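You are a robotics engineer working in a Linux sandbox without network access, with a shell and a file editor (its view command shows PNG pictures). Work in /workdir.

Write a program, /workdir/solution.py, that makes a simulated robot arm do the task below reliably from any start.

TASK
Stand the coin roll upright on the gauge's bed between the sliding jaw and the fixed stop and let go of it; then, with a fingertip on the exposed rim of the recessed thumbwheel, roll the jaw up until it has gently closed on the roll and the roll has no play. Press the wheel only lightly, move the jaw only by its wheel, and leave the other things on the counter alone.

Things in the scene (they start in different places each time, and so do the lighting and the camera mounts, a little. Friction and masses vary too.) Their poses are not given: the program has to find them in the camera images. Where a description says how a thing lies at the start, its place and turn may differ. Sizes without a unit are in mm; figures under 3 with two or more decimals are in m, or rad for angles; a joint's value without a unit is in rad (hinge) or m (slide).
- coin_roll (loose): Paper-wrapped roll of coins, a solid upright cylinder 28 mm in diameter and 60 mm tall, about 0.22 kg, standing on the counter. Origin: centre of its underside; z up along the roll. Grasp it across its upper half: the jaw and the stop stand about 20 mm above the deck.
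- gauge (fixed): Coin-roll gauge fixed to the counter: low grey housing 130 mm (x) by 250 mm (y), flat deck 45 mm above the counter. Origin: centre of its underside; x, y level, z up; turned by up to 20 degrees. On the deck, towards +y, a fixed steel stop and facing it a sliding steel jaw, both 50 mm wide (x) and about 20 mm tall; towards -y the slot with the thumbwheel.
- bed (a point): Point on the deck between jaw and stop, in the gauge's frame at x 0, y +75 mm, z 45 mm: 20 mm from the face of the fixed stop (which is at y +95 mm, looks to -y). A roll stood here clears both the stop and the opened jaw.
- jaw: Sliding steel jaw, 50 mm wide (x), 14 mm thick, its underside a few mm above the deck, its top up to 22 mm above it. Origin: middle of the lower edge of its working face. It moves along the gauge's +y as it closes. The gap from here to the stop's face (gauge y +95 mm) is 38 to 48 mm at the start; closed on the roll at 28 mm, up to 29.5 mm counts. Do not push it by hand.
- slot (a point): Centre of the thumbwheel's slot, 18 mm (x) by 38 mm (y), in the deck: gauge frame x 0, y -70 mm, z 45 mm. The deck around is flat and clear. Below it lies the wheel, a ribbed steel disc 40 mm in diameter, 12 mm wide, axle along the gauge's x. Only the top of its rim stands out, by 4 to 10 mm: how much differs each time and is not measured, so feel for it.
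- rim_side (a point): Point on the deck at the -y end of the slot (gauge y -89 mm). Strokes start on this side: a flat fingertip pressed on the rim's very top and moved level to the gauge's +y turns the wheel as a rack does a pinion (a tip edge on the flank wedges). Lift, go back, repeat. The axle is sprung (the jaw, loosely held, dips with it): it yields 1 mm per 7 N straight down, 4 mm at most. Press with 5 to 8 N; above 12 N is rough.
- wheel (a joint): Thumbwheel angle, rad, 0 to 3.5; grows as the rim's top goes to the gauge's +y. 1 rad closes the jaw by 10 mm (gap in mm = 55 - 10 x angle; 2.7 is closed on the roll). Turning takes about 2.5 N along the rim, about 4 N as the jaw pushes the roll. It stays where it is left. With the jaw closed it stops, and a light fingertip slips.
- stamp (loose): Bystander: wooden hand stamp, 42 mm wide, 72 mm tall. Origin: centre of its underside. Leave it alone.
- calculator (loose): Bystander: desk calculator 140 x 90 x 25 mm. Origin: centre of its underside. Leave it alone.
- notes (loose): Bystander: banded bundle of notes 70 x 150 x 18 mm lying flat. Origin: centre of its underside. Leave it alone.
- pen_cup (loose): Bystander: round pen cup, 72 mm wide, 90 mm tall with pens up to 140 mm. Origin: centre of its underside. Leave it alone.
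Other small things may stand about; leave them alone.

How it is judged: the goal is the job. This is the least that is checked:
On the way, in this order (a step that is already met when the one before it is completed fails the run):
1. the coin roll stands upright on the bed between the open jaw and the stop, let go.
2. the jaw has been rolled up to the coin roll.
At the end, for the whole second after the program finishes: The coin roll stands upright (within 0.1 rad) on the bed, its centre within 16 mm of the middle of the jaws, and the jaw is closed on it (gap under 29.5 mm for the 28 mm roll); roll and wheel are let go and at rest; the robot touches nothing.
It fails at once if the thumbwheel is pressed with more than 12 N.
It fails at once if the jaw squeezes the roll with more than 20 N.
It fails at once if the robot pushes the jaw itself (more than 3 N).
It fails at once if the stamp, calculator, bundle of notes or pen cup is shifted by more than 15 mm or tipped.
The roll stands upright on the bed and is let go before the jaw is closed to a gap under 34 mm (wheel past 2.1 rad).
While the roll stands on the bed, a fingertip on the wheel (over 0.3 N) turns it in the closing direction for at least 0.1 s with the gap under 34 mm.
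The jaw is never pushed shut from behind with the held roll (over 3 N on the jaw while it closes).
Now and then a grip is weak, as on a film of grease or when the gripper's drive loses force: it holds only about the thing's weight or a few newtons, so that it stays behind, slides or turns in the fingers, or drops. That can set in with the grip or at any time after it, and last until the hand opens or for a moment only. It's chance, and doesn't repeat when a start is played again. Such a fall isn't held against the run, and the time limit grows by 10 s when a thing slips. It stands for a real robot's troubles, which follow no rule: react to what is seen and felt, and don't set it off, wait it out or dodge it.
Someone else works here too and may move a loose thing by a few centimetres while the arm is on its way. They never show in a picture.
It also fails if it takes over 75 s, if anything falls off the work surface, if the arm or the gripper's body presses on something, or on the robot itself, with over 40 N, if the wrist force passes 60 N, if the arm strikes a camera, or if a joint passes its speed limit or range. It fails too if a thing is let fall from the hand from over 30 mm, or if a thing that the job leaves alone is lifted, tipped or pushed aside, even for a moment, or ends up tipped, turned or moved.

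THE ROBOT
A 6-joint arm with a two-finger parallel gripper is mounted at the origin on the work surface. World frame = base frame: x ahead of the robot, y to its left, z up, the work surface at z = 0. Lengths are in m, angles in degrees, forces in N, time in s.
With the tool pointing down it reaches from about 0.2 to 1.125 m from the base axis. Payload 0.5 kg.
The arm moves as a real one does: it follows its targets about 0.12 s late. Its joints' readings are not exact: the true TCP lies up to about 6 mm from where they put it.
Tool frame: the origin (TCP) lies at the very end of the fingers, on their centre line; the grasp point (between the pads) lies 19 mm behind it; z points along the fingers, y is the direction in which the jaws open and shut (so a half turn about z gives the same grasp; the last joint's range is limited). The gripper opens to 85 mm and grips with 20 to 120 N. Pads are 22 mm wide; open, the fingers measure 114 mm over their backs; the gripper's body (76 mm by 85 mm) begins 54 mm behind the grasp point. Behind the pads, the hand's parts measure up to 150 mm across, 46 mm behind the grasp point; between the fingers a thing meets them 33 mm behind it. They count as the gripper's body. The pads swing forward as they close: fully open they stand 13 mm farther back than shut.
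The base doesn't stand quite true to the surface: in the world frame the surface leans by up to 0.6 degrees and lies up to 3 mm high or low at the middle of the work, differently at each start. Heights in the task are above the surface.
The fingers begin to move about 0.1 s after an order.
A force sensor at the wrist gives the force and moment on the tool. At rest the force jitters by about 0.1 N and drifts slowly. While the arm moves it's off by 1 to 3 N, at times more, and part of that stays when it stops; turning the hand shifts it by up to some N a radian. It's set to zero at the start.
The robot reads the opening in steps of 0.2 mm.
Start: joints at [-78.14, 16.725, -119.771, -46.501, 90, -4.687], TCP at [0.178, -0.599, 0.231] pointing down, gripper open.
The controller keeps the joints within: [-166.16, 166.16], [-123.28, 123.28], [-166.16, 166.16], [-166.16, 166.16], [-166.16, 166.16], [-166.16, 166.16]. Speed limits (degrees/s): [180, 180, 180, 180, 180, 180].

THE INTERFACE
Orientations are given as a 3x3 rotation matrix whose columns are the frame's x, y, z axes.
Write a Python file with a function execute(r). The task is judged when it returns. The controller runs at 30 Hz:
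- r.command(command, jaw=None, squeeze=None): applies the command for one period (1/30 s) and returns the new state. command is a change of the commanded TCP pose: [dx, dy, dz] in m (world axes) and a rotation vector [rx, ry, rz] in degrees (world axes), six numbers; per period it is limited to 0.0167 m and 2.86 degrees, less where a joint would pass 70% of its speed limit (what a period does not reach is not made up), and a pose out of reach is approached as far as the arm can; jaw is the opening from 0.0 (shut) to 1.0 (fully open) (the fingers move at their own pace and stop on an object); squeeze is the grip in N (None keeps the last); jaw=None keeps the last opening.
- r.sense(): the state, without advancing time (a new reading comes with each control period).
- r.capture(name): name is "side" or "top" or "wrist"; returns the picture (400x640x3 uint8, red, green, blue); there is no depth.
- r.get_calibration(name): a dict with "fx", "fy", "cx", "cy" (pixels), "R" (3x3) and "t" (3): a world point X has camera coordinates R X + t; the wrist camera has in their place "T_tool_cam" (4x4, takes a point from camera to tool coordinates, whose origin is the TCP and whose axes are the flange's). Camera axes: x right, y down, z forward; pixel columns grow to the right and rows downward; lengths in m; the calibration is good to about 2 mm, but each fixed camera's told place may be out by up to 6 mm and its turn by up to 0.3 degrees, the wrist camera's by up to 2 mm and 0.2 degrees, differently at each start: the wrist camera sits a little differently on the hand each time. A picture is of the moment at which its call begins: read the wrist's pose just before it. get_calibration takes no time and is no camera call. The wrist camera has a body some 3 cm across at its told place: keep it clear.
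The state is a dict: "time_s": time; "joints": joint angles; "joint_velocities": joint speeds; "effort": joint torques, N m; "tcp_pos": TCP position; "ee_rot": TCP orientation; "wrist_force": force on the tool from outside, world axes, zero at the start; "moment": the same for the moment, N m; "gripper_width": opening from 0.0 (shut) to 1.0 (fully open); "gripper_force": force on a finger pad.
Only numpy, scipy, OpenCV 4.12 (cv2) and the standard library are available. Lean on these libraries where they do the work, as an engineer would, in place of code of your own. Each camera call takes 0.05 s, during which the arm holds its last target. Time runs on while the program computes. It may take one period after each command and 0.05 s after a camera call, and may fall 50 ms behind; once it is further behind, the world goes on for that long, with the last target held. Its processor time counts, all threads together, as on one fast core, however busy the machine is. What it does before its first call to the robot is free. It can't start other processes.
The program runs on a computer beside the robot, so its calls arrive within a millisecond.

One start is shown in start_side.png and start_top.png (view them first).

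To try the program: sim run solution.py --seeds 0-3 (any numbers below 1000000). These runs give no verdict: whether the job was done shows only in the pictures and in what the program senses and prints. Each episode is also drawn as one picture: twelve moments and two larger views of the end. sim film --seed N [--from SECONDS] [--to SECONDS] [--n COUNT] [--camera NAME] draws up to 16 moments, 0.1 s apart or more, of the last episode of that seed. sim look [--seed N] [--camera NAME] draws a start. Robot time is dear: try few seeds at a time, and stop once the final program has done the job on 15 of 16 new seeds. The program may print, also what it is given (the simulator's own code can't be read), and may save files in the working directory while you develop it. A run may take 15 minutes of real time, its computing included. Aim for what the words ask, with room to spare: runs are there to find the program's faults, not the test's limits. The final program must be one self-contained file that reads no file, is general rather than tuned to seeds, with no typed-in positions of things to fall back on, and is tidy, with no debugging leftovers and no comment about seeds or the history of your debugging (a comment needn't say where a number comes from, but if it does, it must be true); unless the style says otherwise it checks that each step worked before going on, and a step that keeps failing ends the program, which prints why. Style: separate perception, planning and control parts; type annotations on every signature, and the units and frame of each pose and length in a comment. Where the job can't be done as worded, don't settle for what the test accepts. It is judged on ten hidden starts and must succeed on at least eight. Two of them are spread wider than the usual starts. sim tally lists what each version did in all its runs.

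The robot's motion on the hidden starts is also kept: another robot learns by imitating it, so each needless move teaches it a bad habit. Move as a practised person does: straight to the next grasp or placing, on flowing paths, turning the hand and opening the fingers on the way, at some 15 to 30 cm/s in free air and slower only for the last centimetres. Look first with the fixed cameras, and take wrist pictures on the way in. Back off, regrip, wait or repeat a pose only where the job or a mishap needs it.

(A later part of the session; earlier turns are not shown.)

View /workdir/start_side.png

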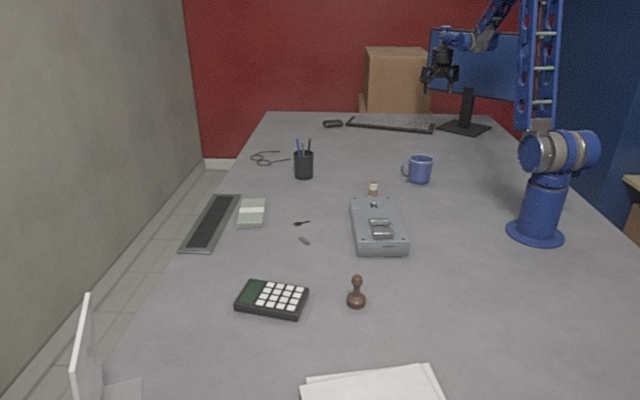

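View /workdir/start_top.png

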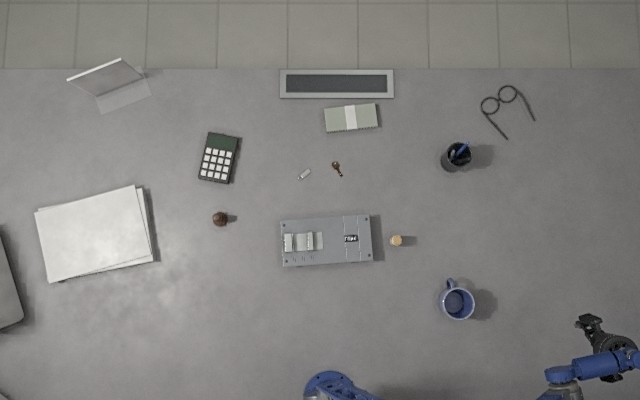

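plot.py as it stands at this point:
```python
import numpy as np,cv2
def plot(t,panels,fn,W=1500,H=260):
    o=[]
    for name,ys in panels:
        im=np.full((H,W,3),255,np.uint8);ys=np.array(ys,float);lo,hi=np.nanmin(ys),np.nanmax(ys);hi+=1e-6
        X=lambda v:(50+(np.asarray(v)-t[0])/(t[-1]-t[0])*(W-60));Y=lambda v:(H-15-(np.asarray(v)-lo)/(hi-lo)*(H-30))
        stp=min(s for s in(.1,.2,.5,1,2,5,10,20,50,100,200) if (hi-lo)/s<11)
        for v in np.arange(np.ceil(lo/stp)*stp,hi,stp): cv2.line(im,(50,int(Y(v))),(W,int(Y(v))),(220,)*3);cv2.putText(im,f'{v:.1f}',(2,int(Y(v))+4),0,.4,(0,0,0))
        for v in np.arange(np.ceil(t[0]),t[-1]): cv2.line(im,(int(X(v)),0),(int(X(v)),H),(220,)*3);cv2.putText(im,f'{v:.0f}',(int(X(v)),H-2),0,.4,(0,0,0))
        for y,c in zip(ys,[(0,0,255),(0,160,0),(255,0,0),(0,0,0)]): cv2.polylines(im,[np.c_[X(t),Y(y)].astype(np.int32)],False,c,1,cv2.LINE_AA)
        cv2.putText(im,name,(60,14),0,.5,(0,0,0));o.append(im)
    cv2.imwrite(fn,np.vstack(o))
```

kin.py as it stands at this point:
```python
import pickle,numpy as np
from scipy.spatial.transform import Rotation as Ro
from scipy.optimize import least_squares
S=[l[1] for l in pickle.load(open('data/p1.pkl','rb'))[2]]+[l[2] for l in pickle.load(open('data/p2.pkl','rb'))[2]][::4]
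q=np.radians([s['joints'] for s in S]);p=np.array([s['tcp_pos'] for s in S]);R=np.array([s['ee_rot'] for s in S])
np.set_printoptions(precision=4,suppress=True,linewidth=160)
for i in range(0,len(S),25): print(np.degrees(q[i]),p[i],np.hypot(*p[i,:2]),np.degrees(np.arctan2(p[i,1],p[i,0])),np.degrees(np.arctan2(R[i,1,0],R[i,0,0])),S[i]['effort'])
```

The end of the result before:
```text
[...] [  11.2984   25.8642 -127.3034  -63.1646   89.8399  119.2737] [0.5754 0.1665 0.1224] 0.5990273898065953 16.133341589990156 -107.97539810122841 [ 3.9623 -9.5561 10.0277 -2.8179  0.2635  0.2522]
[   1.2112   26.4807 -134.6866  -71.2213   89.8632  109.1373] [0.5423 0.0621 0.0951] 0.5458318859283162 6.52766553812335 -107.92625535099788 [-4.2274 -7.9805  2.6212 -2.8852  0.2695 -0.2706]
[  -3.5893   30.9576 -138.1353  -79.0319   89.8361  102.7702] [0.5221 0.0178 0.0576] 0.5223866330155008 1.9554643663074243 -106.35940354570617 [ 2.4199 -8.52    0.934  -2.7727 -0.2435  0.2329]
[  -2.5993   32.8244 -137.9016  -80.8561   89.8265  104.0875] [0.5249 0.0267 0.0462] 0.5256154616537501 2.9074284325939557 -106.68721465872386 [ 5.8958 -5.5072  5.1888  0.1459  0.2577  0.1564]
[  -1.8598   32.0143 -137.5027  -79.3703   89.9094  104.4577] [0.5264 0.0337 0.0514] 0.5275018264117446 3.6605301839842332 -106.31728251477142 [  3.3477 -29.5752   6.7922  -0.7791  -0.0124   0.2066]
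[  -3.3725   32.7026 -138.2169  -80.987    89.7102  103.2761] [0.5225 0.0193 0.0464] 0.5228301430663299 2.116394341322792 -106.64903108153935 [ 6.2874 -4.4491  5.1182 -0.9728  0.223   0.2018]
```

```bash
cd /workdir; cat >> kin.py <<'E'
def fk(q,x):
    # planar model
    h,a0,l1,l2,o1,o2,l3,l4,d=x
    q=np.atleast_2d(q);n=len(q)
    Rz=Ro.from_rotvec(np.outer(q[:,0],[0,0,1]));ry=lambda a:Ro.from_rotvec(np.outer(a,[0,1,0]))
    A2=Rz*ry(q[:,1]);A3=A2*ry(-q[:,2]);A4=A3*ry(q[:,3]);A5=A4*Ro.from_rotvec(np.outer(q[:,4]-np.pi/2,[0,0,sg]))
    return Rz.apply([a0,d,h])+A2.apply([o1,0,l1])+A3.apply([o2,0,l2])+A4.apply([0,0,l3])+A5.apply([l4,0,0])
for sg in(1,-1):
    r=least_squares(lambda x:(fk(q,x)-p).ravel(),[.2,0,.5,.5,0,0,.1,.2,.05]);print(sg,r.x,np.abs(r.fun).max())
    if np.abs(r.fun).max()<5e-4:break
x=r.x
from plot import plot
cal,pics,log,ex,ey=pickle.load(open('data/p2.pkl','rb'))
t=np.array([l[2]['time_s'] for l in log]);c=np.array([l[1] for l in log])+[.0002,-.0007,.0009];qm=np.array([l[2]['joints'] for l in log]);ef=np.array([l[2]['effort'] for l in log]);f=np.array([l[2]['wrist_force'] for l in log])
full=lambda v:np.array([v[0],v[1],v[2],v[2]-v[1]+np.pi/2,np.pi/2,0])
qc=np.degrees([full(least_squares(lambda v:fk(full(v),x)[0]-ci,np.radians(qm[0,:3]),xtol=1e-12,ftol=1e-12,gtol=1e-14).x) for ci in c])
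plot(t,[('F',[f@ex,f@ey,f[:,2]])]+[(f'q{j+1}',[qc[:,j],qm[:,j]]) for j in range(5)]+[('eff',[ef[:,0],ef[:,1]+17,ef[:,2]-8,ef[:,3]])],'m.png',H=190)
E
python3 kin.py | tail -2
```

View /workdir/m.png

```text
[  -3.3725   32.7026 -138.2169  -80.987    89.7102  103.2761] [0.5225 0.0193 0.0464] 0.5228301430663299 2.116394341322792 -106.64903108153935 [ 6.2874 -4.4491  5.1182 -0.9728  0.223   0.2018]
1 [ 0.2419 -0.      0.5574  0.4589  0.      0.      0.1466  0.2115  0.0511] 4.8693743481820206e-11
```

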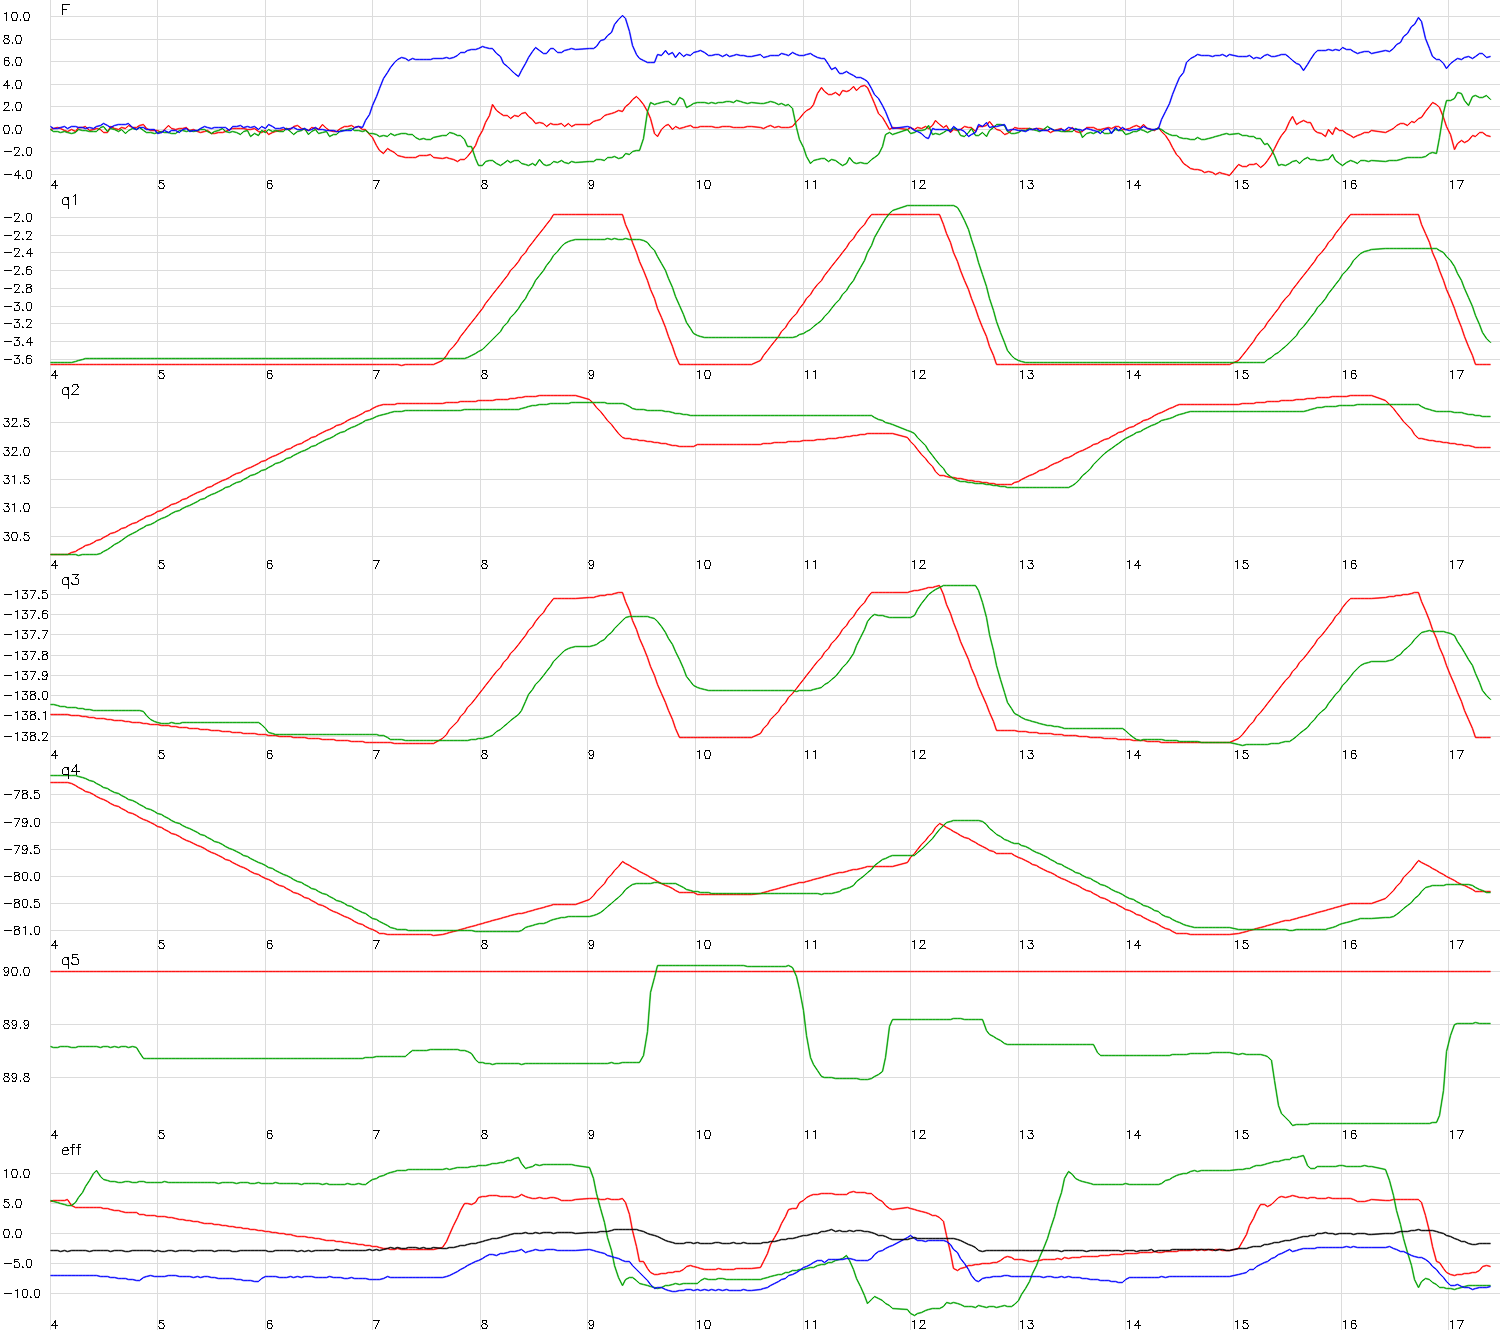

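```bash
cd /workdir; cat >> kin.py <<'E'
print(repr(x))
qv=np.array([l[2]['joint_velocities'] for l in log])
np.set_printoptions(precision=3)
for i in np.where(((t>7.5)&(t<8.2))|((t>8.9)&(t<9.8))|((t>12.8)&(t<13.9)))[0]: print(round(t[i],3),log[i][0],qc[i,:4],(qc-qm)[i,:4],qv[i,:4],ef[i,:4],f[i])
E
python3 kin.py | tail -85
```

```text
[   0.0044   15.2254 -130.8275  -55.6067   89.8417  105.8805] [0.5476 0.0505 0.1864] 0.5499197193967498 5.272894492221312 -105.87464432140293 [  3.8742 -24.7888  11.2824  -0.6922  -0.213    0.2006]
[   4.6321   14.4134 -129.1014  -53.4462   89.8387  112.6818] [0.5521 0.0954 0.2011] 0.5602441778075342 9.802147288792103 -108.04958592108984 [  5.8005 -11.8577  11.846   -2.2244   0.0286   0.266 ]
[  11.2984   25.8642 -127.3034  -63.1646   89.8399  119.2737] [0.5754 0.1665 0.1224] 0.5990273898065953 16.133341589990156 -107.97539810122841 [ 3.9623 -9.5561 10.0277 -2.8179  0.2635  0.2522]
[   1.2112   26.4807 -134.6866  -71.2213   89.8632  109.1373] [0.5423 0.0621 0.0951] 0.5458318859283162 6.52766553812335 -107.92625535099788 [-4.2274 -7.9805  2.6212 -2.8852  0.2695 -0.2706]
[  -3.5893   30.9576 -138.1353  -79.0319   89.8361  102.7702] [0.5221 0.0178 0.0576] 0.5223866330155008 1.9554643663074243 -106.35940354570617 [ 2.4199 -8.52    0.934  -2.7727 -0.2435  0.2329]
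[  -2.5993   32.8244 -137.9016  -80.8561   89.8265  104.0875] [0.5249 0.0267 0.0462] 0.5256154616537501 2.9074284325939557 -106.68721465872386 [ 5.8958 -5.5072  5.1888  0.1459  0.2577  0.1564]
[  -1.8598   32.0143 -137.5027  -79.3703   89.9094  104.4577] [0.5264 0.0337 0.0514] 0.5275018264117446 3.6605301839842332 -106.31728251477142 [  3.3477 -29.5752   6.7922  -0.7791  -0.0124   0.2066]
[  -3.3725   32.7026 -138.2169  -80.987    89.7102  103.2761] [0.5225 0.0193 0.0464] 0.5228301430663299 2.116394341322792 -106.64903108153935 [ 6.2874 -4.4491  5.1182 -0.9728  0.223   0.2018]
1 [ 0.2419 -0.      0.5574  0.4589  0.      0.      0.1466  0.2115  0.0511] 4.8693743481820206e-11
array([ 0.2419, -0.    ,  0.5574,  0.4589,  0.    ,  0.    ,  0.1466,  0.2115,  0.0511])
7.533 h [  -3.663   32.841 -138.234  -81.075] [-0.075  0.128 -0.013 -0.081] [-0.068  0.022 -0.026 -0.236] [-2.56  -6.372  0.67  -2.425] [-2.404 -0.116  6.25 ]
7.567 h [  -3.663   32.842 -138.234  -81.076] [-0.075  0.129 -0.013 -0.081] [-0.078  0.001  0.012 -0.166] [-2.581 -6.297  0.699 -2.381] [-2.558  0.089  6.273]
7.65 s [  -3.61    32.847 -138.213  -81.059] [-0.021  0.132  0.009 -0.062] [-0.014 -0.009 -0.033  0.075] [-2.298 -6.33   0.695 -2.389] [-2.619  0.284  6.318]
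7.683 s [  -3.556   32.851 -138.191  -81.043] [ 0.032  0.137  0.03  -0.046] [ 0.028  0.012  0.017 -0.041] [-1.245 -6.245  0.96  -2.437] [-2.551  0.273  6.384]
7.717 s [  -3.503   32.856 -138.17   -81.026] [ 0.085  0.14   0.052 -0.028] [ 0.077  0.048  0.015 -0.036] [-0.066 -6.285  1.095 -2.307] [-2.529  0.535  6.288]
7.75 s [  -3.45    32.861 -138.148  -81.009] [ 0.138  0.143  0.073 -0.011] [0.094 0.039 0.018 0.062] [ 1.363 -6.209  1.444 -2.231] [-2.662  0.491  6.353]
7.783 s [  -3.397   32.866 -138.126  -80.992] [0.192 0.145 0.095 0.006] [ 0.025  0.037 -0.03   0.072] [ 2.695 -6.101  1.711 -2.095] [-2.849  0.395  6.537]
7.817 s [  -3.343   32.87  -138.104  -80.975] [0.245 0.147 0.116 0.024] [0.069 0.032 0.014 0.134] [ 3.829 -6.112  2.03  -2.035] [-2.707  0.315  6.853]
7.85 s [  -3.29    32.874 -138.082  -80.956] [0.298 0.148 0.138 0.042] [ 0.031  0.073 -0.038 -0.085] [ 4.994 -6.11   2.381 -1.899] [-2.812 -0.001  6.801]
7.883 s [  -3.237   32.878 -138.061  -80.938] [0.346 0.149 0.159 0.061] [0.535 0.112 0.023 0.21 ] [ 5.006 -5.955  2.723 -1.827] [-2.707 -0.69   6.973]
7.917 s [  -3.184   32.881 -138.039  -80.92 ] [0.376 0.15  0.179 0.081] [0.728 0.076 0.072 0.1  ] [ 4.795 -5.917  3.032 -1.702] [-2.318 -0.869  7.108]
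7.95 s [  -3.131   32.885 -138.016  -80.901] [0.404 0.152 0.198 0.102] [0.703 0.019 0.052 0.034] [ 5.167 -5.835  3.352 -1.562] [-2.119 -2.021  7.123]
7.983 s [  -3.078   32.888 -137.994  -80.882] [0.434 0.154 0.219 0.122] [0.756 0.046 0.167 0.183] [ 5.998 -5.742  3.624 -1.436] [-1.694 -2.819  7.234]
8.017 s [  -3.025   32.891 -137.972  -80.863] [0.46  0.157 0.238 0.144] [0.912 0.015 0.109 0.194] [ 6.149 -5.622  3.932 -1.231] [-1.055 -3.019  7.33 ]
8.05 s [  -2.972   32.893 -137.95   -80.843] [0.479 0.159 0.256 0.167] [ 1.062  0.035  0.093 -0.271] [ 6.238 -5.699  4.288 -1.116] [-0.337 -2.926  7.24 ]
8.083 s [  -2.919   32.896 -137.928  -80.824] [0.495 0.162 0.273 0.189] [ 1.178  0.01   0.151 -0.111] [ 6.341 -5.528  4.576 -0.956] [ 0.302 -2.971  7.225]
8.117 s [  -2.866   32.899 -137.905  -80.805] [0.508 0.165 0.29  0.211] [1.26  0.02  0.276 0.059] [ 6.402 -5.329  4.549 -0.881] [ 1.292 -3.321  7.163]
8.15 s [  -2.813   32.902 -137.883  -80.785] [0.518 0.167 0.295 0.226] [ 1.416  0.009  0.469 -0.023] [ 6.351 -5.29   4.378 -0.782] [ 0.675 -3.399  6.725]
8.183 s [  -2.76    32.907 -137.861  -80.767] [0.523 0.171 0.304 0.243] [1.429 0.    0.388 0.023] [ 6.191 -5.228  4.785 -0.606] [ 0.39  -3.467  6.453]
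9.017 u [  -1.971   32.916 -137.516  -80.432] [0.272 0.064 0.24  0.3  ] [ 0.019 -0.03   0.021 -0.021] [ 5.768 -6.098  5.287  0.127] [-0.48  -2.862  7.174]
9.05 u [  -1.971   32.841 -137.514  -80.354] [ 0.272 -0.011  0.24   0.369] [-0.001 -0.04   0.122  0.448] [ 5.857 -7.908  5.208  0.152] [-0.245 -2.933  7.233]
9.083 u [  -1.971   32.766 -137.511  -80.276] [ 0.272 -0.085  0.236  0.423] [ 0.061 -0.08   0.257  0.869] [  5.831 -10.368   5.081   0.203] [-0.077 -2.781  7.354]
9.117 u [  -1.971   32.691 -137.508  -80.199] [ 0.272 -0.16   0.227  0.462] [-0.055 -0.065  0.396  1.274] [  5.688 -12.823   4.931   0.352] [ 0.07  -2.787  7.902]
9.15 u [  -1.971   32.616 -137.505  -80.121] [ 0.272 -0.234  0.215  0.492] [0.028 0.004 0.452 1.568] [  5.68  -15.208   4.696   0.374] [ 0.331 -3.04   7.984]
9.183 u [  -1.971   32.541 -137.502  -80.043] [ 0.272 -0.308  0.202  0.517] [0.001 0.025 0.517 1.745] [  5.748 -17.635   4.391   0.431] [ 0.454 -2.806  8.312]
9.217 u [  -1.971   32.466 -137.499  -79.965] [ 0.272 -0.382  0.188  0.537] [0.001 0.002 0.508 1.866] [  5.705 -19.861   4.239   0.517] [ 0.539 -2.788  8.624]
9.25 u [  -1.971   32.391 -137.496  -79.887] [ 0.272 -0.456  0.172  0.556] [0.012 0.012 0.538 1.972] [  5.657 -22.209   4.016   0.64 ] [ 0.654 -2.727  9.323]
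9.283 u [  -1.971   32.316 -137.493  -79.809] [ 0.272 -0.531  0.157  0.573] [-0.047 -0.012  0.564  1.622] [  5.742 -24.34    3.81    0.753] [ 0.772 -2.959  9.78 ]
9.317 u [  -1.971   32.241 -137.49   -79.731] [ 0.272 -0.604  0.141  0.589] [-0.032 -0.161  0.59   1.98 ] [  5.766 -25.667   3.623   0.728] [ 0.79  -2.868 10.169]
9.35 b [  -2.076   32.231 -137.536  -79.767] [ 0.167 -0.589  0.079  0.479] [ 0.035 -1.048  0.351  2.399] [  5.226 -24.654   3.431   0.717] [ 1.251 -2.659  9.835]
9.383 b [  -2.181   32.221 -137.582  -79.803] [ 0.062 -0.563  0.025  0.377] [ 0.007 -1.051  0.132  1.686] [  3.132 -24.218   3.331   0.68 ] [ 1.531 -2.815  8.67 ]
9.417 b [  -2.286   32.211 -137.628  -79.84 ] [-0.043 -0.545 -0.021  0.307] [-0.055 -0.661 -0.043  0.497] [  0.53  -24.277   2.734   0.684] [ 1.921 -2.702  7.453]
9.45 b [  -2.391   32.202 -137.674  -79.875] [-0.148 -0.538 -0.066  0.257] [-0.043 -0.348 -0.012  0.065] [ -2.069 -24.793   2.115   0.609] [ 2.228 -2.659  6.647]
9.483 b [  -2.496   32.192 -137.719  -79.911] [-0.253 -0.539 -0.11   0.218] [-0.013 -0.188 -0.046  0.096] [ -4.578 -25.195   1.489   0.494] [ 1.977 -2.618  6.28 ]
9.517 b [  -2.602   32.182 -137.765  -79.947] [-0.346 -0.545 -0.154  0.181] [-0.754 -0.13  -0.064 -0.052] [ -4.689 -25.429   0.823   0.296] [ 1.847 -1.424  6.098]
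9.55 b [  -2.707   32.173 -137.81   -79.982] [-0.424 -0.552 -0.198  0.145] [-1.044 -0.083 -0.049  0.1  ] [ -5.721 -25.651   0.244   0.069] [1.99  1.017 5.965]
9.583 b [  -2.813   32.163 -137.854  -80.018] [-0.491 -0.558 -0.241  0.107] [-1.365 -0.089 -0.166  0.131] [ -6.371 -25.736  -0.362  -0.151] [1.709 2.003 5.939]
9.617 b [  -2.919   32.154 -137.899  -80.053] [-0.545 -0.565 -0.278  0.068] [-1.768 -0.099 -0.213  0.077] [ -6.711 -25.897  -1.091  -0.314] [0.325 2.247 5.98 ]
9.65 b [  -3.025   32.145 -137.943  -80.088] [-0.586 -0.572 -0.311  0.029] [-2.089 -0.038 -0.703  0.008] [ -6.848 -26.077  -0.941  -0.54 ] [0.119 2.415 6.642]
9.683 b [  -3.131   32.135 -137.988  -80.123] [-0.616 -0.576 -0.327 -0.002] [-2.405 -0.299 -0.861 -0.12 ] [ -6.686 -25.971  -0.909  -0.802] [0.761 2.298 6.535]
9.717 b [  -3.237   32.126 -138.032  -80.158] [-0.637 -0.576 -0.343 -0.035] [-2.701 -0.33  -0.805  0.01 ] [ -6.572 -25.651  -1.215  -1.098] [1.102 2.292 7.033]
9.75 b [  -3.343   32.117 -138.075  -80.192] [-0.652 -0.575 -0.357 -0.068] [-2.814 -0.3   -0.9    0.068] [ -6.454 -25.581  -1.359  -1.365] [1.163 2.194 6.701]
9.783 b [  -3.45    32.108 -138.119  -80.227] [-0.661 -0.573 -0.37  -0.101] [-2.913 -0.351 -0.948  0.021] [ -6.371 -25.401  -1.575  -1.543] [0.646 2.116 6.873]
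12.833 w [  -3.663   31.41  -138.172  -79.582] [-0.362  0.031 -0.249 -0.31 ] [-3.755 -0.251 -2.082 -1.407] [ -4.474 -29.061   0.88   -2.835] [0.067 0.46  0.321]
12.867 w [  -3.663   31.41  -138.172  -79.582] [-0.248  0.039 -0.187 -0.267] [-2.978 -0.275 -1.694 -1.151] [ -3.911 -28.936   0.98   -2.82 ] [-0.308  0.509  0.464]
12.9 w [  -3.663   31.41  -138.172  -79.582] [-0.162  0.046 -0.139 -0.236] [-2.128 -0.146 -1.208 -0.835] [ -3.86  -29.03    1.008  -2.842] [-0.381 -0.037 -0.12 ]
12.933 w [  -3.663   31.41  -138.172  -79.582] [-0.104  0.05  -0.106 -0.214] [-1.383 -0.158 -0.753 -0.596] [ -4.031 -29.03    0.925  -2.795] [-0.187 -0.345 -0.008]
12.967 d [  -3.663   31.441 -138.174  -79.614] [-0.068  0.082 -0.086 -0.229] [-0.872 -0.052 -0.516 -0.675] [ -4.261 -28.815   0.877  -2.812] [ 0.049 -0.382  0.017]
13.0 d [  -3.663   31.471 -138.175  -79.646] [-0.047  0.112 -0.075 -0.243] [-0.493  0.016 -0.367 -0.469] [ -4.345 -28.168   0.888  -2.857] [-0.013 -0.254 -0.114]
13.033 d [  -3.663   31.501 -138.177  -79.678] [-0.035  0.144 -0.067 -0.253] [-0.219  0.01  -0.26  -0.718] [ -4.369 -27.139   0.872  -2.818] [ 0.02  -0.12  -0.107]
13.067 d [  -3.663   31.532 -138.178  -79.71 ] [-0.03   0.173 -0.061 -0.256] [-0.097 -0.008 -0.164 -0.817] [ -4.471 -26.097   0.833  -2.853] [ 0.067 -0.103 -0.212]
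13.1 d [  -3.663   31.562 -138.18   -79.742] [-0.028  0.204 -0.057 -0.256] [-0.027  0.004 -0.203 -0.791] [ -4.614 -24.864   0.808  -2.783] [0.125 0.02  0.007]
13.133 d [  -3.663   31.592 -138.182  -79.774] [-0.029  0.234 -0.053 -0.255] [-0.047 -0.04  -0.136 -1.087] [ -4.585 -23.67    0.825  -2.828] [-0.045  0.001  0.007]
13.167 d [  -3.663   31.623 -138.183  -79.806] [-0.028  0.264 -0.05  -0.253] [ 0.05   0.004 -0.133 -0.958] [ -4.44  -22.33    0.839  -2.832] [ 0.079 -0.12   0.098]
13.2 d [  -3.663   31.653 -138.185  -79.838] [-0.028  0.295 -0.047 -0.252] [ 0.018 -0.019 -0.146 -0.996] [ -4.391 -20.903   0.906  -2.826] [ 0.04  -0.163 -0.111]
13.233 d [  -3.663   31.683 -138.186  -79.87 ] [-0.028  0.325 -0.045 -0.25 ] [-0.044 -0.02  -0.127 -1.125] [ -4.361 -19.409   0.727  -2.831] [-0.033 -0.032 -0.078]
13.267 d [  -3.663   31.714 -138.188  -79.901] [-0.029  0.355 -0.043 -0.248] [ 0.012  0.028 -0.108 -0.864] [ -4.276 -17.844   0.821  -2.859] [-0.004  0.231 -0.09 ]
13.3 d [  -3.663   31.744 -138.189  -79.933] [-0.028  0.386 -0.04  -0.246] [ 0.053 -0.024 -0.077 -0.943] [ -4.365 -16.106   0.829  -2.783] [-0.212  0.125  0.077]
13.333 d [  -3.663   31.774 -138.191  -79.965] [-0.028  0.416 -0.039 -0.245] [-0.036 -0.013 -0.123 -1.038] [ -4.208 -14.201   0.806  -2.863] [-0.12  -0.04  -0.097]
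13.367 d [  -3.663   31.805 -138.192  -79.997] [-0.028  0.447 -0.038 -0.243] [ 0.003 -0.011 -0.067 -0.916] [ -4.155 -12.231   0.785  -2.856] [-0.033 -0.1   -0.121]
13.4 d [  -3.663   31.835 -138.194  -80.029] [-0.028  0.477 -0.036 -0.242] [-0.023  0.002 -0.1   -0.955] [ -4.239 -10.17    0.818  -2.892] [ 0.    -0.223  0.02 ]
13.433 d [  -3.663   31.866 -138.195  -80.061] [-0.028  0.508 -0.035 -0.241] [ 0.012 -0.027 -0.053 -1.101] [-4.002 -7.93   0.721 -2.797] [-0.18  -0.099 -0.136]
13.467 d [  -3.663   31.896 -138.197  -80.092] [-0.028  0.537 -0.035 -0.239] [ 0.026  0.13  -0.087 -1.061] [-4.086 -6.626  0.813 -2.795] [-0.152 -0.168  0.144]
13.5 d [  -3.663   31.926 -138.198  -80.124] [-0.028  0.541 -0.036 -0.231] [-0.036  1.209 -0.06  -1.142] [-3.967 -7.229  0.689 -2.762] [ 0.106 -0.196  0.106]
13.533 d [  -3.663   31.957 -138.199  -80.156] [-0.029  0.524 -0.036 -0.233] [ 0.042  1.764  0.058 -0.712] [-3.969 -7.785  0.684 -2.802] [-0.148  0.165  0.02 ]
13.567 d [  -3.663   31.987 -138.201  -80.188] [-0.028  0.493 -0.038 -0.236] [ 0.007  2.012 -0.027 -0.955] [-3.902 -8.211  0.677 -2.754] [-0.258  0.023 -0.017]
13.6 d [  -3.663   32.017 -138.202  -80.22 ] [-0.029  0.456 -0.039 -0.238] [-0.044  2.027  0.033 -0.912] [-3.83  -8.39   0.567 -2.756] [-0.396 -0.577 -0.081]
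13.633 d [  -3.663   32.048 -138.203  -80.251] [-0.029  0.417 -0.041 -0.238] [ 0.01   2.117  0.031 -1.006] [-3.78  -8.532  0.574 -2.917] [ 0.069 -0.392  0.092]
13.667 d [  -3.663   32.078 -138.205  -80.283] [-0.028  0.377 -0.042 -0.238] [-0.02   2.044  0.008 -0.976] [-3.828 -8.63   0.454 -2.849] [ 0.1   -0.295  0.03 ]
13.7 d [  -3.663   32.109 -138.206  -80.315] [-0.029  0.341 -0.044 -0.238] [ 0.021  2.028  0.026 -0.904] [-3.752 -8.798  0.433 -2.826] [ 0.008 -0.425 -0.13 ]
13.733 d [  -3.663   32.139 -138.207  -80.347] [-0.029  0.306 -0.045 -0.237] [-0.035  1.891 -0.012 -0.821] [-3.741 -8.816  0.374 -2.839] [-0.055 -0.181 -0.146]
13.767 d [  -3.663   32.169 -138.209  -80.378] [-0.028  0.276 -0.047 -0.237] [ 0.021  1.818  0.054 -0.936] [-3.68  -8.887  0.265 -2.815] [-0.004 -0.064 -0.322]
13.8 d [  -3.663   32.2   -138.21   -80.41 ] [-0.028  0.25  -0.048 -0.236] [ 0.001  1.657 -0.001 -0.903] [-3.607 -8.861  0.292 -2.844] [-0.054 -0.39  -0.008]
13.833 d [  -3.663   32.23  -138.211  -80.442] [-0.028  0.228 -0.049 -0.236] [-0.033  1.548 -0.024 -0.824] [-3.625 -8.844  0.19  -2.846] [ 0.026 -0.356  0.089]
13.867 d [  -3.663   32.261 -138.213  -80.473] [-0.028  0.209 -0.051 -0.236] [ 0.042  1.39  -0.004 -1.051] [-3.46  -8.845  0.046 -2.743] [ 0.025 -0.31  -0.352]
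```

```bash
cd /workdir; cat > model.py <<'E'
"""Rough offline stand-in of the arm (PD + integrator + joint friction) and the wheel."""
import numpy as np
from scipy.spatial.transform import Rotation as Ro
def rot(ax,a):
    c,s=np.cos(a),np.sin(a)
    return np.array([[c,0,s],[0,1,0],[-s,0,c]]) if ax=='y' else np.array([[c,-s,0],[s,c,0],[0,0,1]]) if ax=='z' else np.array([[1,0,0],[0,c,-s],[0,s,c]])
def fk(q):
    A=rot('z',q[0]);o=[np.zeros(3)];ax=[A[:,2]];p=A@[0,.0511,.2419];n=A[:,1]
    o+=[p];ax+=[n];A=A@rot('y',q[1]);p=p+A[:,2]*.5574;o+=[p];ax+=[-n];A=A@rot('y',-q[2]);p=p+A[:,2]*.4589;o+=[p];ax+=[n]
    A=A@rot('y',q[3]);p=p+A[:,2]*.1466;o+=[p];ax+=[A[:,2]];A=A@rot('z',q[4]-np.pi/2);p=p+A[:,0]*.2115;o+=[p];ax+=[A[:,0]]
    A=A@rot('x',q[5])@np.array([[0,0,1],[0,-1,0],[1,0,0.]])
    ax=np.array(ax);return p,A,np.vstack([np.cross(ax,p-np.array(o)).T,ax.T])
def ik(p,R,q):
    for _ in range(30):
        a,A,J=fk(q);e=np.r_[p-a,Ro.from_matrix(R@A.T).as_rotvec()]
        if np.abs(e).max()<1e-8:break
        q=q+np.linalg.solve(J,e)
    return q
class Fake:
    def __init__(s,p,R,wheel,yaw,rng,need=.03,fr=None,mu=1.):
        s.P,s.R=p.copy(),R.copy();s.q=ik(p,R,np.radians([0,32,-138,-80,90,100.]));s.qt=s.q.copy();s.qf=s.q.copy();s.ql=s.q.copy();s.v=np.zeros(6)
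        s.kp=np.array([25,31,14,7,2,2.])*57.3;s.fc=np.array([4.3,9,3,1,.25,.2])*(fr if fr is not None else 1);s.I=s.fc*np.array([-1,1,-1,-1,0,0]);s.T=.08
        s.w=wheel;s.ey=np.array([-np.sin(yaw),np.cos(yaw),0]);s.ex=np.array([np.cos(yaw),np.sin(yaw),0]);s.t=0;s.rng=rng;s.F=np.zeros(3);s.d=np.zeros(2);s.rim=0;s.need=need;s.mu=mu;s.log=[];s.slope=rng.uniform(-.012,.012);s.st()
    def st(s):
        p,A,J=fk(s.q);s.s=dict(time_s=s.t,joints=np.degrees(s.q),joint_velocities=np.degrees(s.v)+s.rng.normal(0,.04,6),tcp_pos=p,ee_rot=A,wrist_force=s.F+s.rng.normal(0,.15,3),gripper_width=0.,gripper_force=0.,moment=np.zeros(3),effort=np.zeros(6))
    def sense(s):return s.s
    def get_calibration(s,n):return {}
    def command(s,c,jaw=None,squeeze=None):
        c=np.array(c);s.P=s.P+c[:3];s.R=Ro.from_rotvec(c[3:],degrees=True).as_matrix()@s.R;q0=s.qt;s.qt=ik(s.P,s.R,s.qt)
        n=16;dt=1/30/n;p,A,J=fk(s.q);J=J[:3]
        for i in range(n):
            s.qf+=(q0+(s.qt-q0)*(i+1)/n-s.qf)*dt/.02;s.ql+=(s.qf-s.ql)*dt/s.T
            if s.F[2]<.3:s.I+=s.kp*1.5*(s.ql-s.q)*dt
            tau=s.kp*(s.qf-s.q)+s.I+J.T@s.F
            f=s.fc*(1+.2*np.exp(-(s.v/.005)**2))
            s.v+=(np.sign(tau)*np.maximum(abs(tau)-f,0)/(s.kp*s.T)-s.v)*.25;s.q=s.q+s.v*dt;dp=J@s.v*dt;p=p+dp
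            y=(p-s.w)@s.ey;over=max(abs(y)-.011,0)
            N=max(0,7000*(s.w[2]-p[2]+y*(s.slope+A[:,2]@s.ey)-over**2/.04))
            s.d+=[dp@s.ex,dp@s.ey];k=6000
            res=2.6 if s.rim<s.need-.012 else 3.8 if s.rim<s.need else 99
            if k*s.d[1]>res and N*s.mu>res: s.rim+=s.d[1]-res/k;s.d[1]=res/k
            if k*s.d[1]<-2.6 and N*s.mu>2.6: s.rim+=s.d[1]+2.6/k;s.d[1]=-2.6/k
            m=k*np.hypot(*s.d)
            if m>s.mu*N:s.d*=s.mu*N/m
            s.F=-k*(s.d[0]*s.ex+s.d[1]*s.ey)+[0,0,N]
        s.t+=1/30;s.st();s.log.append((s.t,s.F@s.ex,s.F@s.ey,s.F[2],*((p-s.w)@np.array([s.ex,s.ey,[0,0,1]]).T*1e3),s.rim*1e3,*np.degrees(s.qt-s.q)[:4]));return s.s
if __name__=="__main__":
    import pickle;from plot import plot
    cal,pics,log,ex,ey=pickle.load(open('data/p2.pkl','rb'))
    s=log[0][2];print(fk(np.radians(s['joints']))[:2],s['tcp_pos'],s['ee_rot'])
    f=Fake(log[0][2]['tcp_pos'],s['ee_rot'],np.r_[(log[0][1]+ey*.008)[:2],.0472],-.314,np.random.default_rng(0),1)
    for a,b in zip(log,log[1:]):f.command(np.r_[b[1]-a[1],0,0,0])
    L=np.array(f.log).T;plot(L[0]+4,[('F',L[1:4]),('p',L[4:7]),('lead',L[8:12])],'m.png')
E
python3 model.py
```

View /workdir/m.png

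```text
(array([0.52237632, 0.01745784, 0.06291349]), array([[-2.82486676e-01, -9.59270186e-01, -1.40978514e-03],
       [-9.59267416e-01,  2.82489390e-01, -2.40192600e-03],
       [ 2.70234534e-03,  6.73848854e-04, -9.99996122e-01]])) [0.5223821  0.01743734 0.06285966] [[-2.82486676e-01 -9.59270186e-01 -1.40978514e-03]
 [-9.59267416e-01  2.82489390e-01 -2.40192600e-03]
 [ 2.70234534e-03  6.73848854e-04 -9.99996122e-01]]
```

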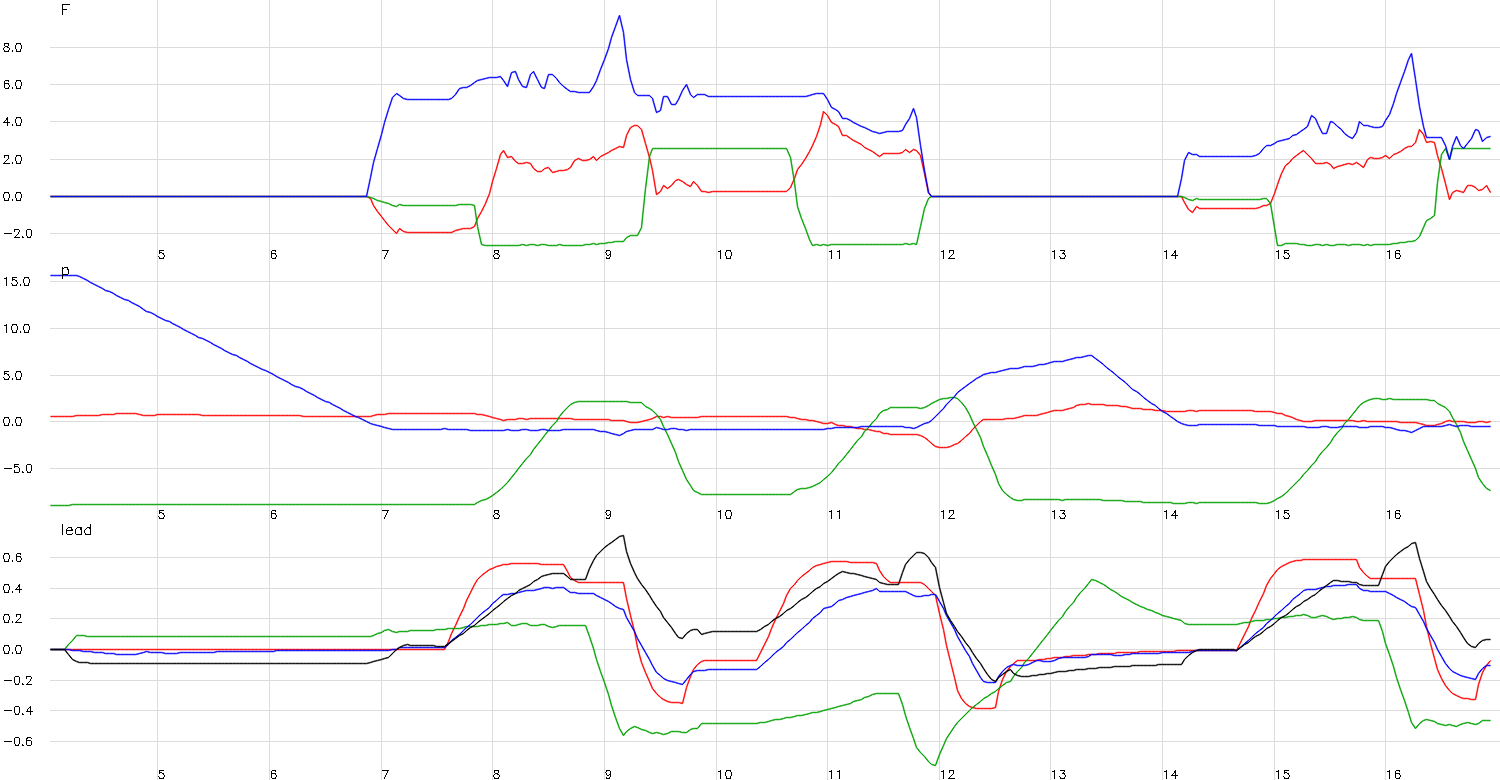

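```bash
cd /workdir; cat > wt.py <<'E'
import numpy as np,sys
from model import *
from plot import plot
from multiprocessing import Pool
DT=1/30;UP=np.array([0,0,1.])
def down(yaw):
    c,s=np.cos(yaw),np.sin(yaw); return np.array([[s,-c,0],[-c,-s,0],[0,0,-1.]])
def run(seed,VY=.014,G=.0012,mode=1,VD=.006,TH=2.5,show=False):
    rng=np.random.default_rng(seed);yaw=np.radians(rng.uniform(-25,25));w=np.array([rng.uniform(.42,.7),rng.uniform(-.2,.12),.05])
    ey=np.array([-np.sin(yaw),np.cos(yaw),0]);ex=np.cross(ey,UP);R0=down(yaw)
    f=Fake(w+ey*.01+UP*.03,R0,w,yaw,rng,need=.04,fr=rng.uniform(.7,1.3,6),mu=rng.uniform(.8,1.2))
    def goto(p,R): return f.command(np.r_[p-f.P,Ro.from_matrix(R@f.R.T).as_rotvec(degrees=True)])
    def nudge(v):
        J=fk(np.radians(f.s['joints']))[2]
        for cols in([0,2,1],[0,2,3]):
            dq=np.linalg.solve(J[:3,cols],v*DT)
            if dq[2]>=0:break
        rv=J[3:,cols[1:]]@dq[1:]
        return f.command(np.r_[v*DT,np.degrees(rv)])
    def bez(pts,T):
        n=int(T*30);pts=np.array([f.P]+pts);Rs=f.R;rv=Ro.from_matrix(R0@Rs.T).as_rotvec()
        for u in np.linspace(0,1,n+1)[1:]:
            u=u*u*(3-2*u);b=pts
            while len(b)>1:b=b[:-1]*(1-u)+b[1:]*u
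            goto(b[0],Ro.from_rotvec(rv*u).as_matrix()@Rs)
    S=w-ey*.0075
    bez([S+UP*.02,S+UP*.008],.7);inst=[];trav=0;pr=[]
    for k in range(5):
        while True:
            F=f.s['wrist_force'][2]
            if F>1.:break
            goto(f.P-UP*VD*DT,R0)
        z0=f.s['tcp_pos'][2];y0=f.s['tcp_pos']@ey;Fp=F;i=0;go=0;hist=[]
        while True:
            F=f.s['wrist_force'][2];Ft=-f.s['wrist_force']@ey;p=f.s['tcp_pos']-w
            J=fk(np.radians(f.s['joints']))[2];v=J[:3]@np.radians(f.s['joint_velocities'])
            Fpred=F-7000*v[2]*.08
            if F>4.5 or go:go+=1
            vz=np.clip(G*(Fpred-6.5),-.006,.012)
            vy=VY*min(1,go/3)*np.clip((F-3)/2,0,1)*np.clip((10-F)/1.5,0,1)
            if go:vy+=0
            if p@ey>.0075-.0015 or (Ft>5.2):break
            nudge(ey*vy+UP*vz);i+=1
            if go>6:inst.append(f.F[2])
            if i>150:break
        trav+=f.s['tcp_pos']@ey-y0
        # lift
        for i in range(30):
            J=fk(np.radians(f.s['joints']))[2];dq=np.zeros(6);dq[1]=-np.radians(.4 if i<3 else .1);tw=J@dq
            f.command(np.r_[tw[:3],np.degrees(tw[3:])])
            if f.s['tcp_pos'][2]>z0+.001:break
        if Ft>5.2:break
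        pp=f.P.copy();pp[2]=z0+.008;S[2]=z0
        bez([pp,S+UP*.008-ey*.005,S+UP*.0025],.7)
    L=np.array(f.log).T
    if show:plot(L[0],[('F',L[1:4]),('p',L[4:7]),('rim',L[7:8]),('lead',L[8:12])],'m.png')
    phi=np.degrees(np.arctan2(w[1],w[0])-yaw)
    return phi,L[3].max(),min(inst),np.mean((np.array(inst)>5)&(np.array(inst)<8)),f.t,k+1,f.rim*1e3,trav*1e3,L[2].min()
if __name__=="__main__":
    np.set_printoptions(precision=2,suppress=True,linewidth=150)
    from functools import partial
    with Pool(4) as p:
        for kw in eval(sys.argv[1]):
            r=np.array(p.map(partial(run,**kw),range(24)));print(kw,'mean',r.mean(0),'maxF',r[:,1].max())
    print(np.c_[np.arange(24),r][np.argsort(r[:,0])])
    run(int(r[:,1].argmax()),show=True,**kw)
E
export OMP_NUM_THREADS=1; time python3 wt.py "[dict(G=.0008),dict(G=.003),dict(G=.0018)]"
```

View /workdir/m.png

```text
{'G': 0.0008} mean [-8.41  6.49  4.28  0.59 15.82  4.12 39.5  50.19 -5.26] maxF 7.518886494103645
{'G': 0.003} mean [-8.41  7.01  4.05  0.81 14.36  4.08 40.01 47.23 -5.46] maxF 7.632256347140566
{'G': 0.0018} mean [-8.41  6.82  4.26  0.81 15.01  4.25 40.01 50.06 -5.41] maxF 7.614705322843721
[[  0.   -27.51   6.72   3.66   0.75  14.4    4.    40.02  45.67  -5.55]
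 [ 23.   -24.53   6.33   3.25   0.54  15.83   4.    40.01  47.45  -5.22]
 [ 16.   -20.79   6.43   4.01   0.83  13.63   4.    40.01  44.07  -5.57]
 [ 17.   -19.9    6.59   4.82   0.98  17.53   5.    40.03  65.82  -4.7 ]
 [  9.   -19.31   6.67   4.32   0.86  17.17   5.    40.01  55.57  -5.14]
 [  5.   -18.36   6.47   4.03   0.77  13.8    4.    40.01  43.75  -5.17]
 [ 15.   -17.52   6.62   3.73   0.8   14.13   4.    40.01  41.97  -5.3 ]
 [ 10.   -15.05   7.32   4.81   0.97  12.83   4.    40.    42.62  -5.89]
 [ 14.   -13.82   6.65   4.35   0.9   14.07   4.    40.01  49.54  -5.5 ]
 [  1.   -13.23   6.59   3.26   0.58  20.77   5.    40.01  65.07  -4.93]
 [ 22.   -13.16   6.57   4.51   0.91  16.17   5.    40.    54.64  -5.6 ]
 [ 13.   -13.08   6.39   3.84   0.65  14.6    4.    40.    49.47  -5.68]
 [ 21.   -11.42   6.47   3.94   0.66  17.47   5.    40.    57.71  -5.78]
 [  6.   -10.92   6.85   4.17   0.78  17.9    5.    40.02  64.8   -5.27]
 [  4.   -10.87   6.65   4.07   0.83  13.8    4.    40.    49.23  -5.33]
 [ 19.    -5.41   6.71   4.03   0.77  13.93   4.    40.01  47.52  -5.29]
 [ 20.    -5.35   6.68   4.66   0.94  13.13   4.    40.02  45.24  -5.15]
 [ 18.    -5.02   7.36   3.7    0.64  19.5    5.    40.    67.36  -4.77]
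 [  7.    -2.15   7.06   4.18   0.74  14.1    4.    40.02  51.77  -5.3 ]
 [  8.     0.64   7.24   3.37   0.74  15.6    4.    40.02  45.85  -5.63]
 [ 12.     0.96   6.78   4.04   0.8   13.8    4.    40.01  44.25  -5.77]
 [ 11.    17.8    7.27   5.8    1.    12.7    4.    40.01  41.06  -5.89]
 [  2.    18.78   7.55   5.64   1.    12.93   4.    40.01  40.88  -5.87]
 [  3.    27.33   7.61   5.96   1.    10.37   3.    40.01  40.14  -5.55]]

real	0m15.271s
user	0m50.707s
sys	0m0.139s
```

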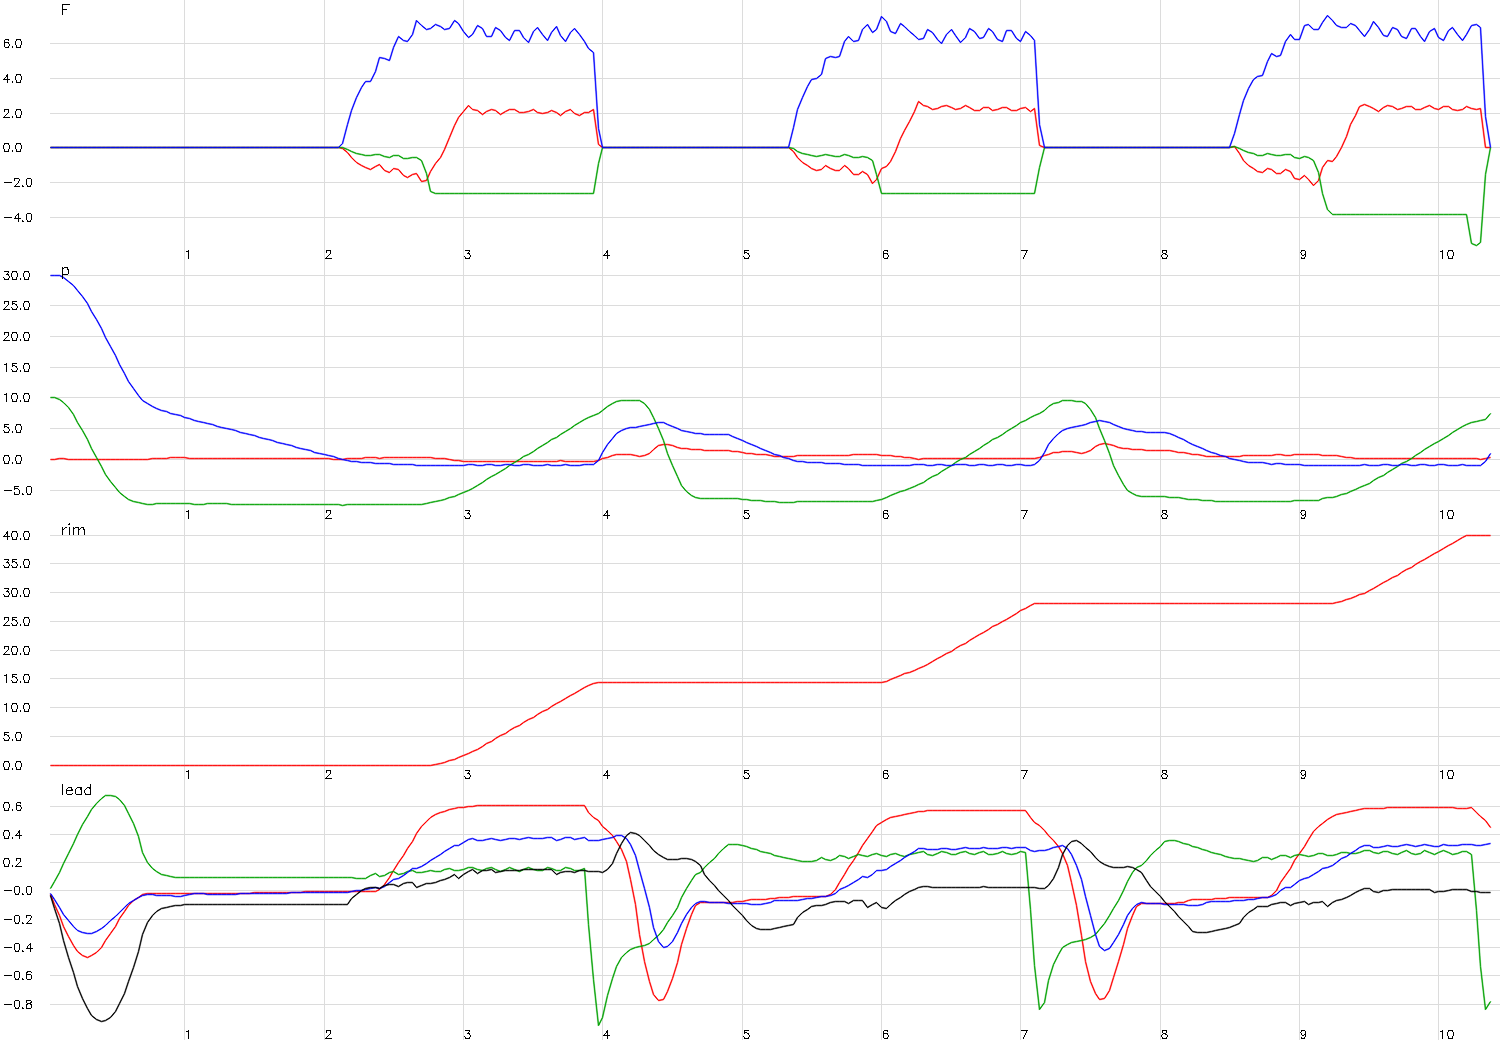

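```bash
cd /workdir; python3 - <<'E'
s=open('wt.py').read()
s=s.replace("""        rv=J[3:,cols[1:]]@dq[1:]
        return f.command(np.r_[v*DT,np.degrees(rv)])""","""        if mode>=1:
            d=np.zeros(6);d[0]=dq[0];d[2]=dq[1]
            d[2]+=KX*DT*(f.s['wrist_force']@ex)/(J[:3,2]@ex)
            w3=np.radians(f.s['joint_velocities'][2])*DT
            dz=v[2]*DT-J[2,2]*(W*w3+(1-W)*d[2])
            j=1 if dz<0 else 3
            d[j]=dz/J[2,j]
            return f.command(np.r_[J[:3]@d,np.degrees(J[3:,1:]@d[1:])])
        rv=J[3:,cols[1:]]@dq[1:]
        return f.command(np.r_[v*DT,np.degrees(rv)])""").replace("show=False","show=False,KX=.002,W=1,FD=6.8,KD=.08").replace("Fpred-6.5","Fpred-FD").replace("v[2]*.08","v[2]*KD").replace("F>4.5 or","F>5 or")
open('wt.py','w').write(s)
E
export OMP_NUM_THREADS=1; time python3 wt.py "[dict(G=.002,mode=0),dict(G=.002,W=0),dict(G=.002,W=.5),dict(G=.002,W=1,KX=0),dict(G=.002,W=1,KX=.004),dict(G=.002,W=.7,KD=0.0),dict(G=.003,W=.7,KD=0.04),dict(G=.002,W=.7,KD=0.04,VY=.02),dict(G=.002,W=1,KD=.04)]"
```

```text
{'G': 0.002, 'mode': 0} mean [-8.41  7.15  4.5   0.88 14.22  4.04 40.01 47.7  -5.56] maxF 7.944142874928974
{'G': 0.002, 'W': 0} mean [-8.41  6.93  4.23  0.84 12.6   3.67 40.01 42.   -5.71] maxF 8.23993938219351
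{'G': 0.002, 'W': 0.5} mean [-8.41  7.09  5.18  0.99 12.22  3.67 40.01 41.24 -5.84] maxF 7.894708312467336
{'G': 0.002, 'W': 1, 'KX': 0} mean [-8.41  8.26  5.67  0.95 12.42  3.71 40.01 41.12 -5.8 ] maxF 10.741259591520096
{'G': 0.002, 'W': 1, 'KX': 0.004} mean [-8.41  7.74  5.65  0.98 12.09  3.71 40.01 40.5  -5.94] maxF 9.254370513751262
{'G': 0.002, 'W': 0.7, 'KD': 0.0} mean [-8.41  7.54  5.72  0.99 11.88  3.62 40.01 40.76 -5.97] maxF 8.55291055181563
{'G': 0.003, 'W': 0.7, 'KD': 0.04} mean [-8.41  7.66  5.83  0.99 11.97  3.67 40.01 40.77 -5.9 ] maxF 8.332570699100797
{'G': 0.002, 'W': 0.7, 'KD': 0.04, 'VY': 0.02} mean [-8.41  7.8   5.61  0.98  9.95  3.29 40.02 40.42 -6.08] maxF 9.123996650848943
{'G': 0.002, 'W': 1, 'KD': 0.04} mean [-8.41  8.15  5.76  0.95 12.17  3.75 40.02 40.46 -6.  ] maxF 9.653919343780764
[[  0.   -27.51   8.38   5.85   0.96  12.47   4.    40.02  40.54  -6.76]
 [ 23.   -24.53   8.56   5.34   0.92  12.83   4.    40.01  40.31  -6.4 ]
 [ 16.   -20.79   7.42   6.03   1.    12.57   4.    40.02  40.56  -6.37]
 [ 17.   -19.9    7.62   6.14   1.    12.27   4.    40.    42.58  -5.2 ]
 [  9.   -19.31   8.47   6.02   0.94  12.77   4.    40.02  40.17  -5.86]
 [  5.   -18.36   8.66   5.92   0.85  12.53   4.    40.02  40.18  -6.03]
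 [ 15.   -17.52   9.     5.27   0.86  10.47   3.    40.02  39.82  -5.82]
 [ 10.   -15.05   8.09   6.21   0.99  12.3    4.    40.    40.62  -6.1 ]
 [ 14.   -13.82   7.44   6.08   1.    12.83   4.    40.02  40.69  -6.38]
 [  1.   -13.23   9.65   5.14   0.72  13.57   4.    40.02  40.24  -5.69]
 [ 22.   -13.16   7.94   6.05   1.    12.4    4.    40.    39.76  -5.58]
 [ 13.   -13.08   9.15   5.56   0.84  12.8    4.    40.    40.22  -6.71]
 [ 21.   -11.42   9.09   5.22   0.91  12.4    4.    40.02  40.33  -5.92]
 [  6.   -10.92   8.23   5.65   0.96  10.5    3.    40.01  39.85  -5.7 ]
 [  4.   -10.87   7.96   6.08   1.    12.43   4.    40.01  40.56  -5.76]
 [ 19.    -5.41   9.41   5.43   0.89  12.8    4.    40.03  40.87  -6.2 ]
 [ 20.    -5.35   7.44   6.23   1.    10.3    3.    40.02  39.95  -6.27]
 [ 18.    -5.02   7.81   5.41   1.    13.1    4.    40.02  42.03  -5.33]
 [  7.    -2.15   7.94   5.93   1.    12.83   4.    40.02  40.95  -5.71]
 [  8.     0.64   8.12   5.69   0.98  13.73   4.    40.02  40.26  -5.53]
 [ 12.     0.96   6.81   6.1    1.    12.8    4.    40.02  40.41  -5.45]
 [ 11.    17.8    7.39   5.62   1.    10.47   3.    40.03  40.24  -6.25]
 [  2.    18.78   7.51   5.52   1.    10.57   3.    40.    39.91  -6.7 ]
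 [  3.    27.33   7.45   5.76   1.    10.3    3.    40.01  40.02  -6.27]]

real	0m35.020s
user	1m59.499s
sys	0m0.123s
```

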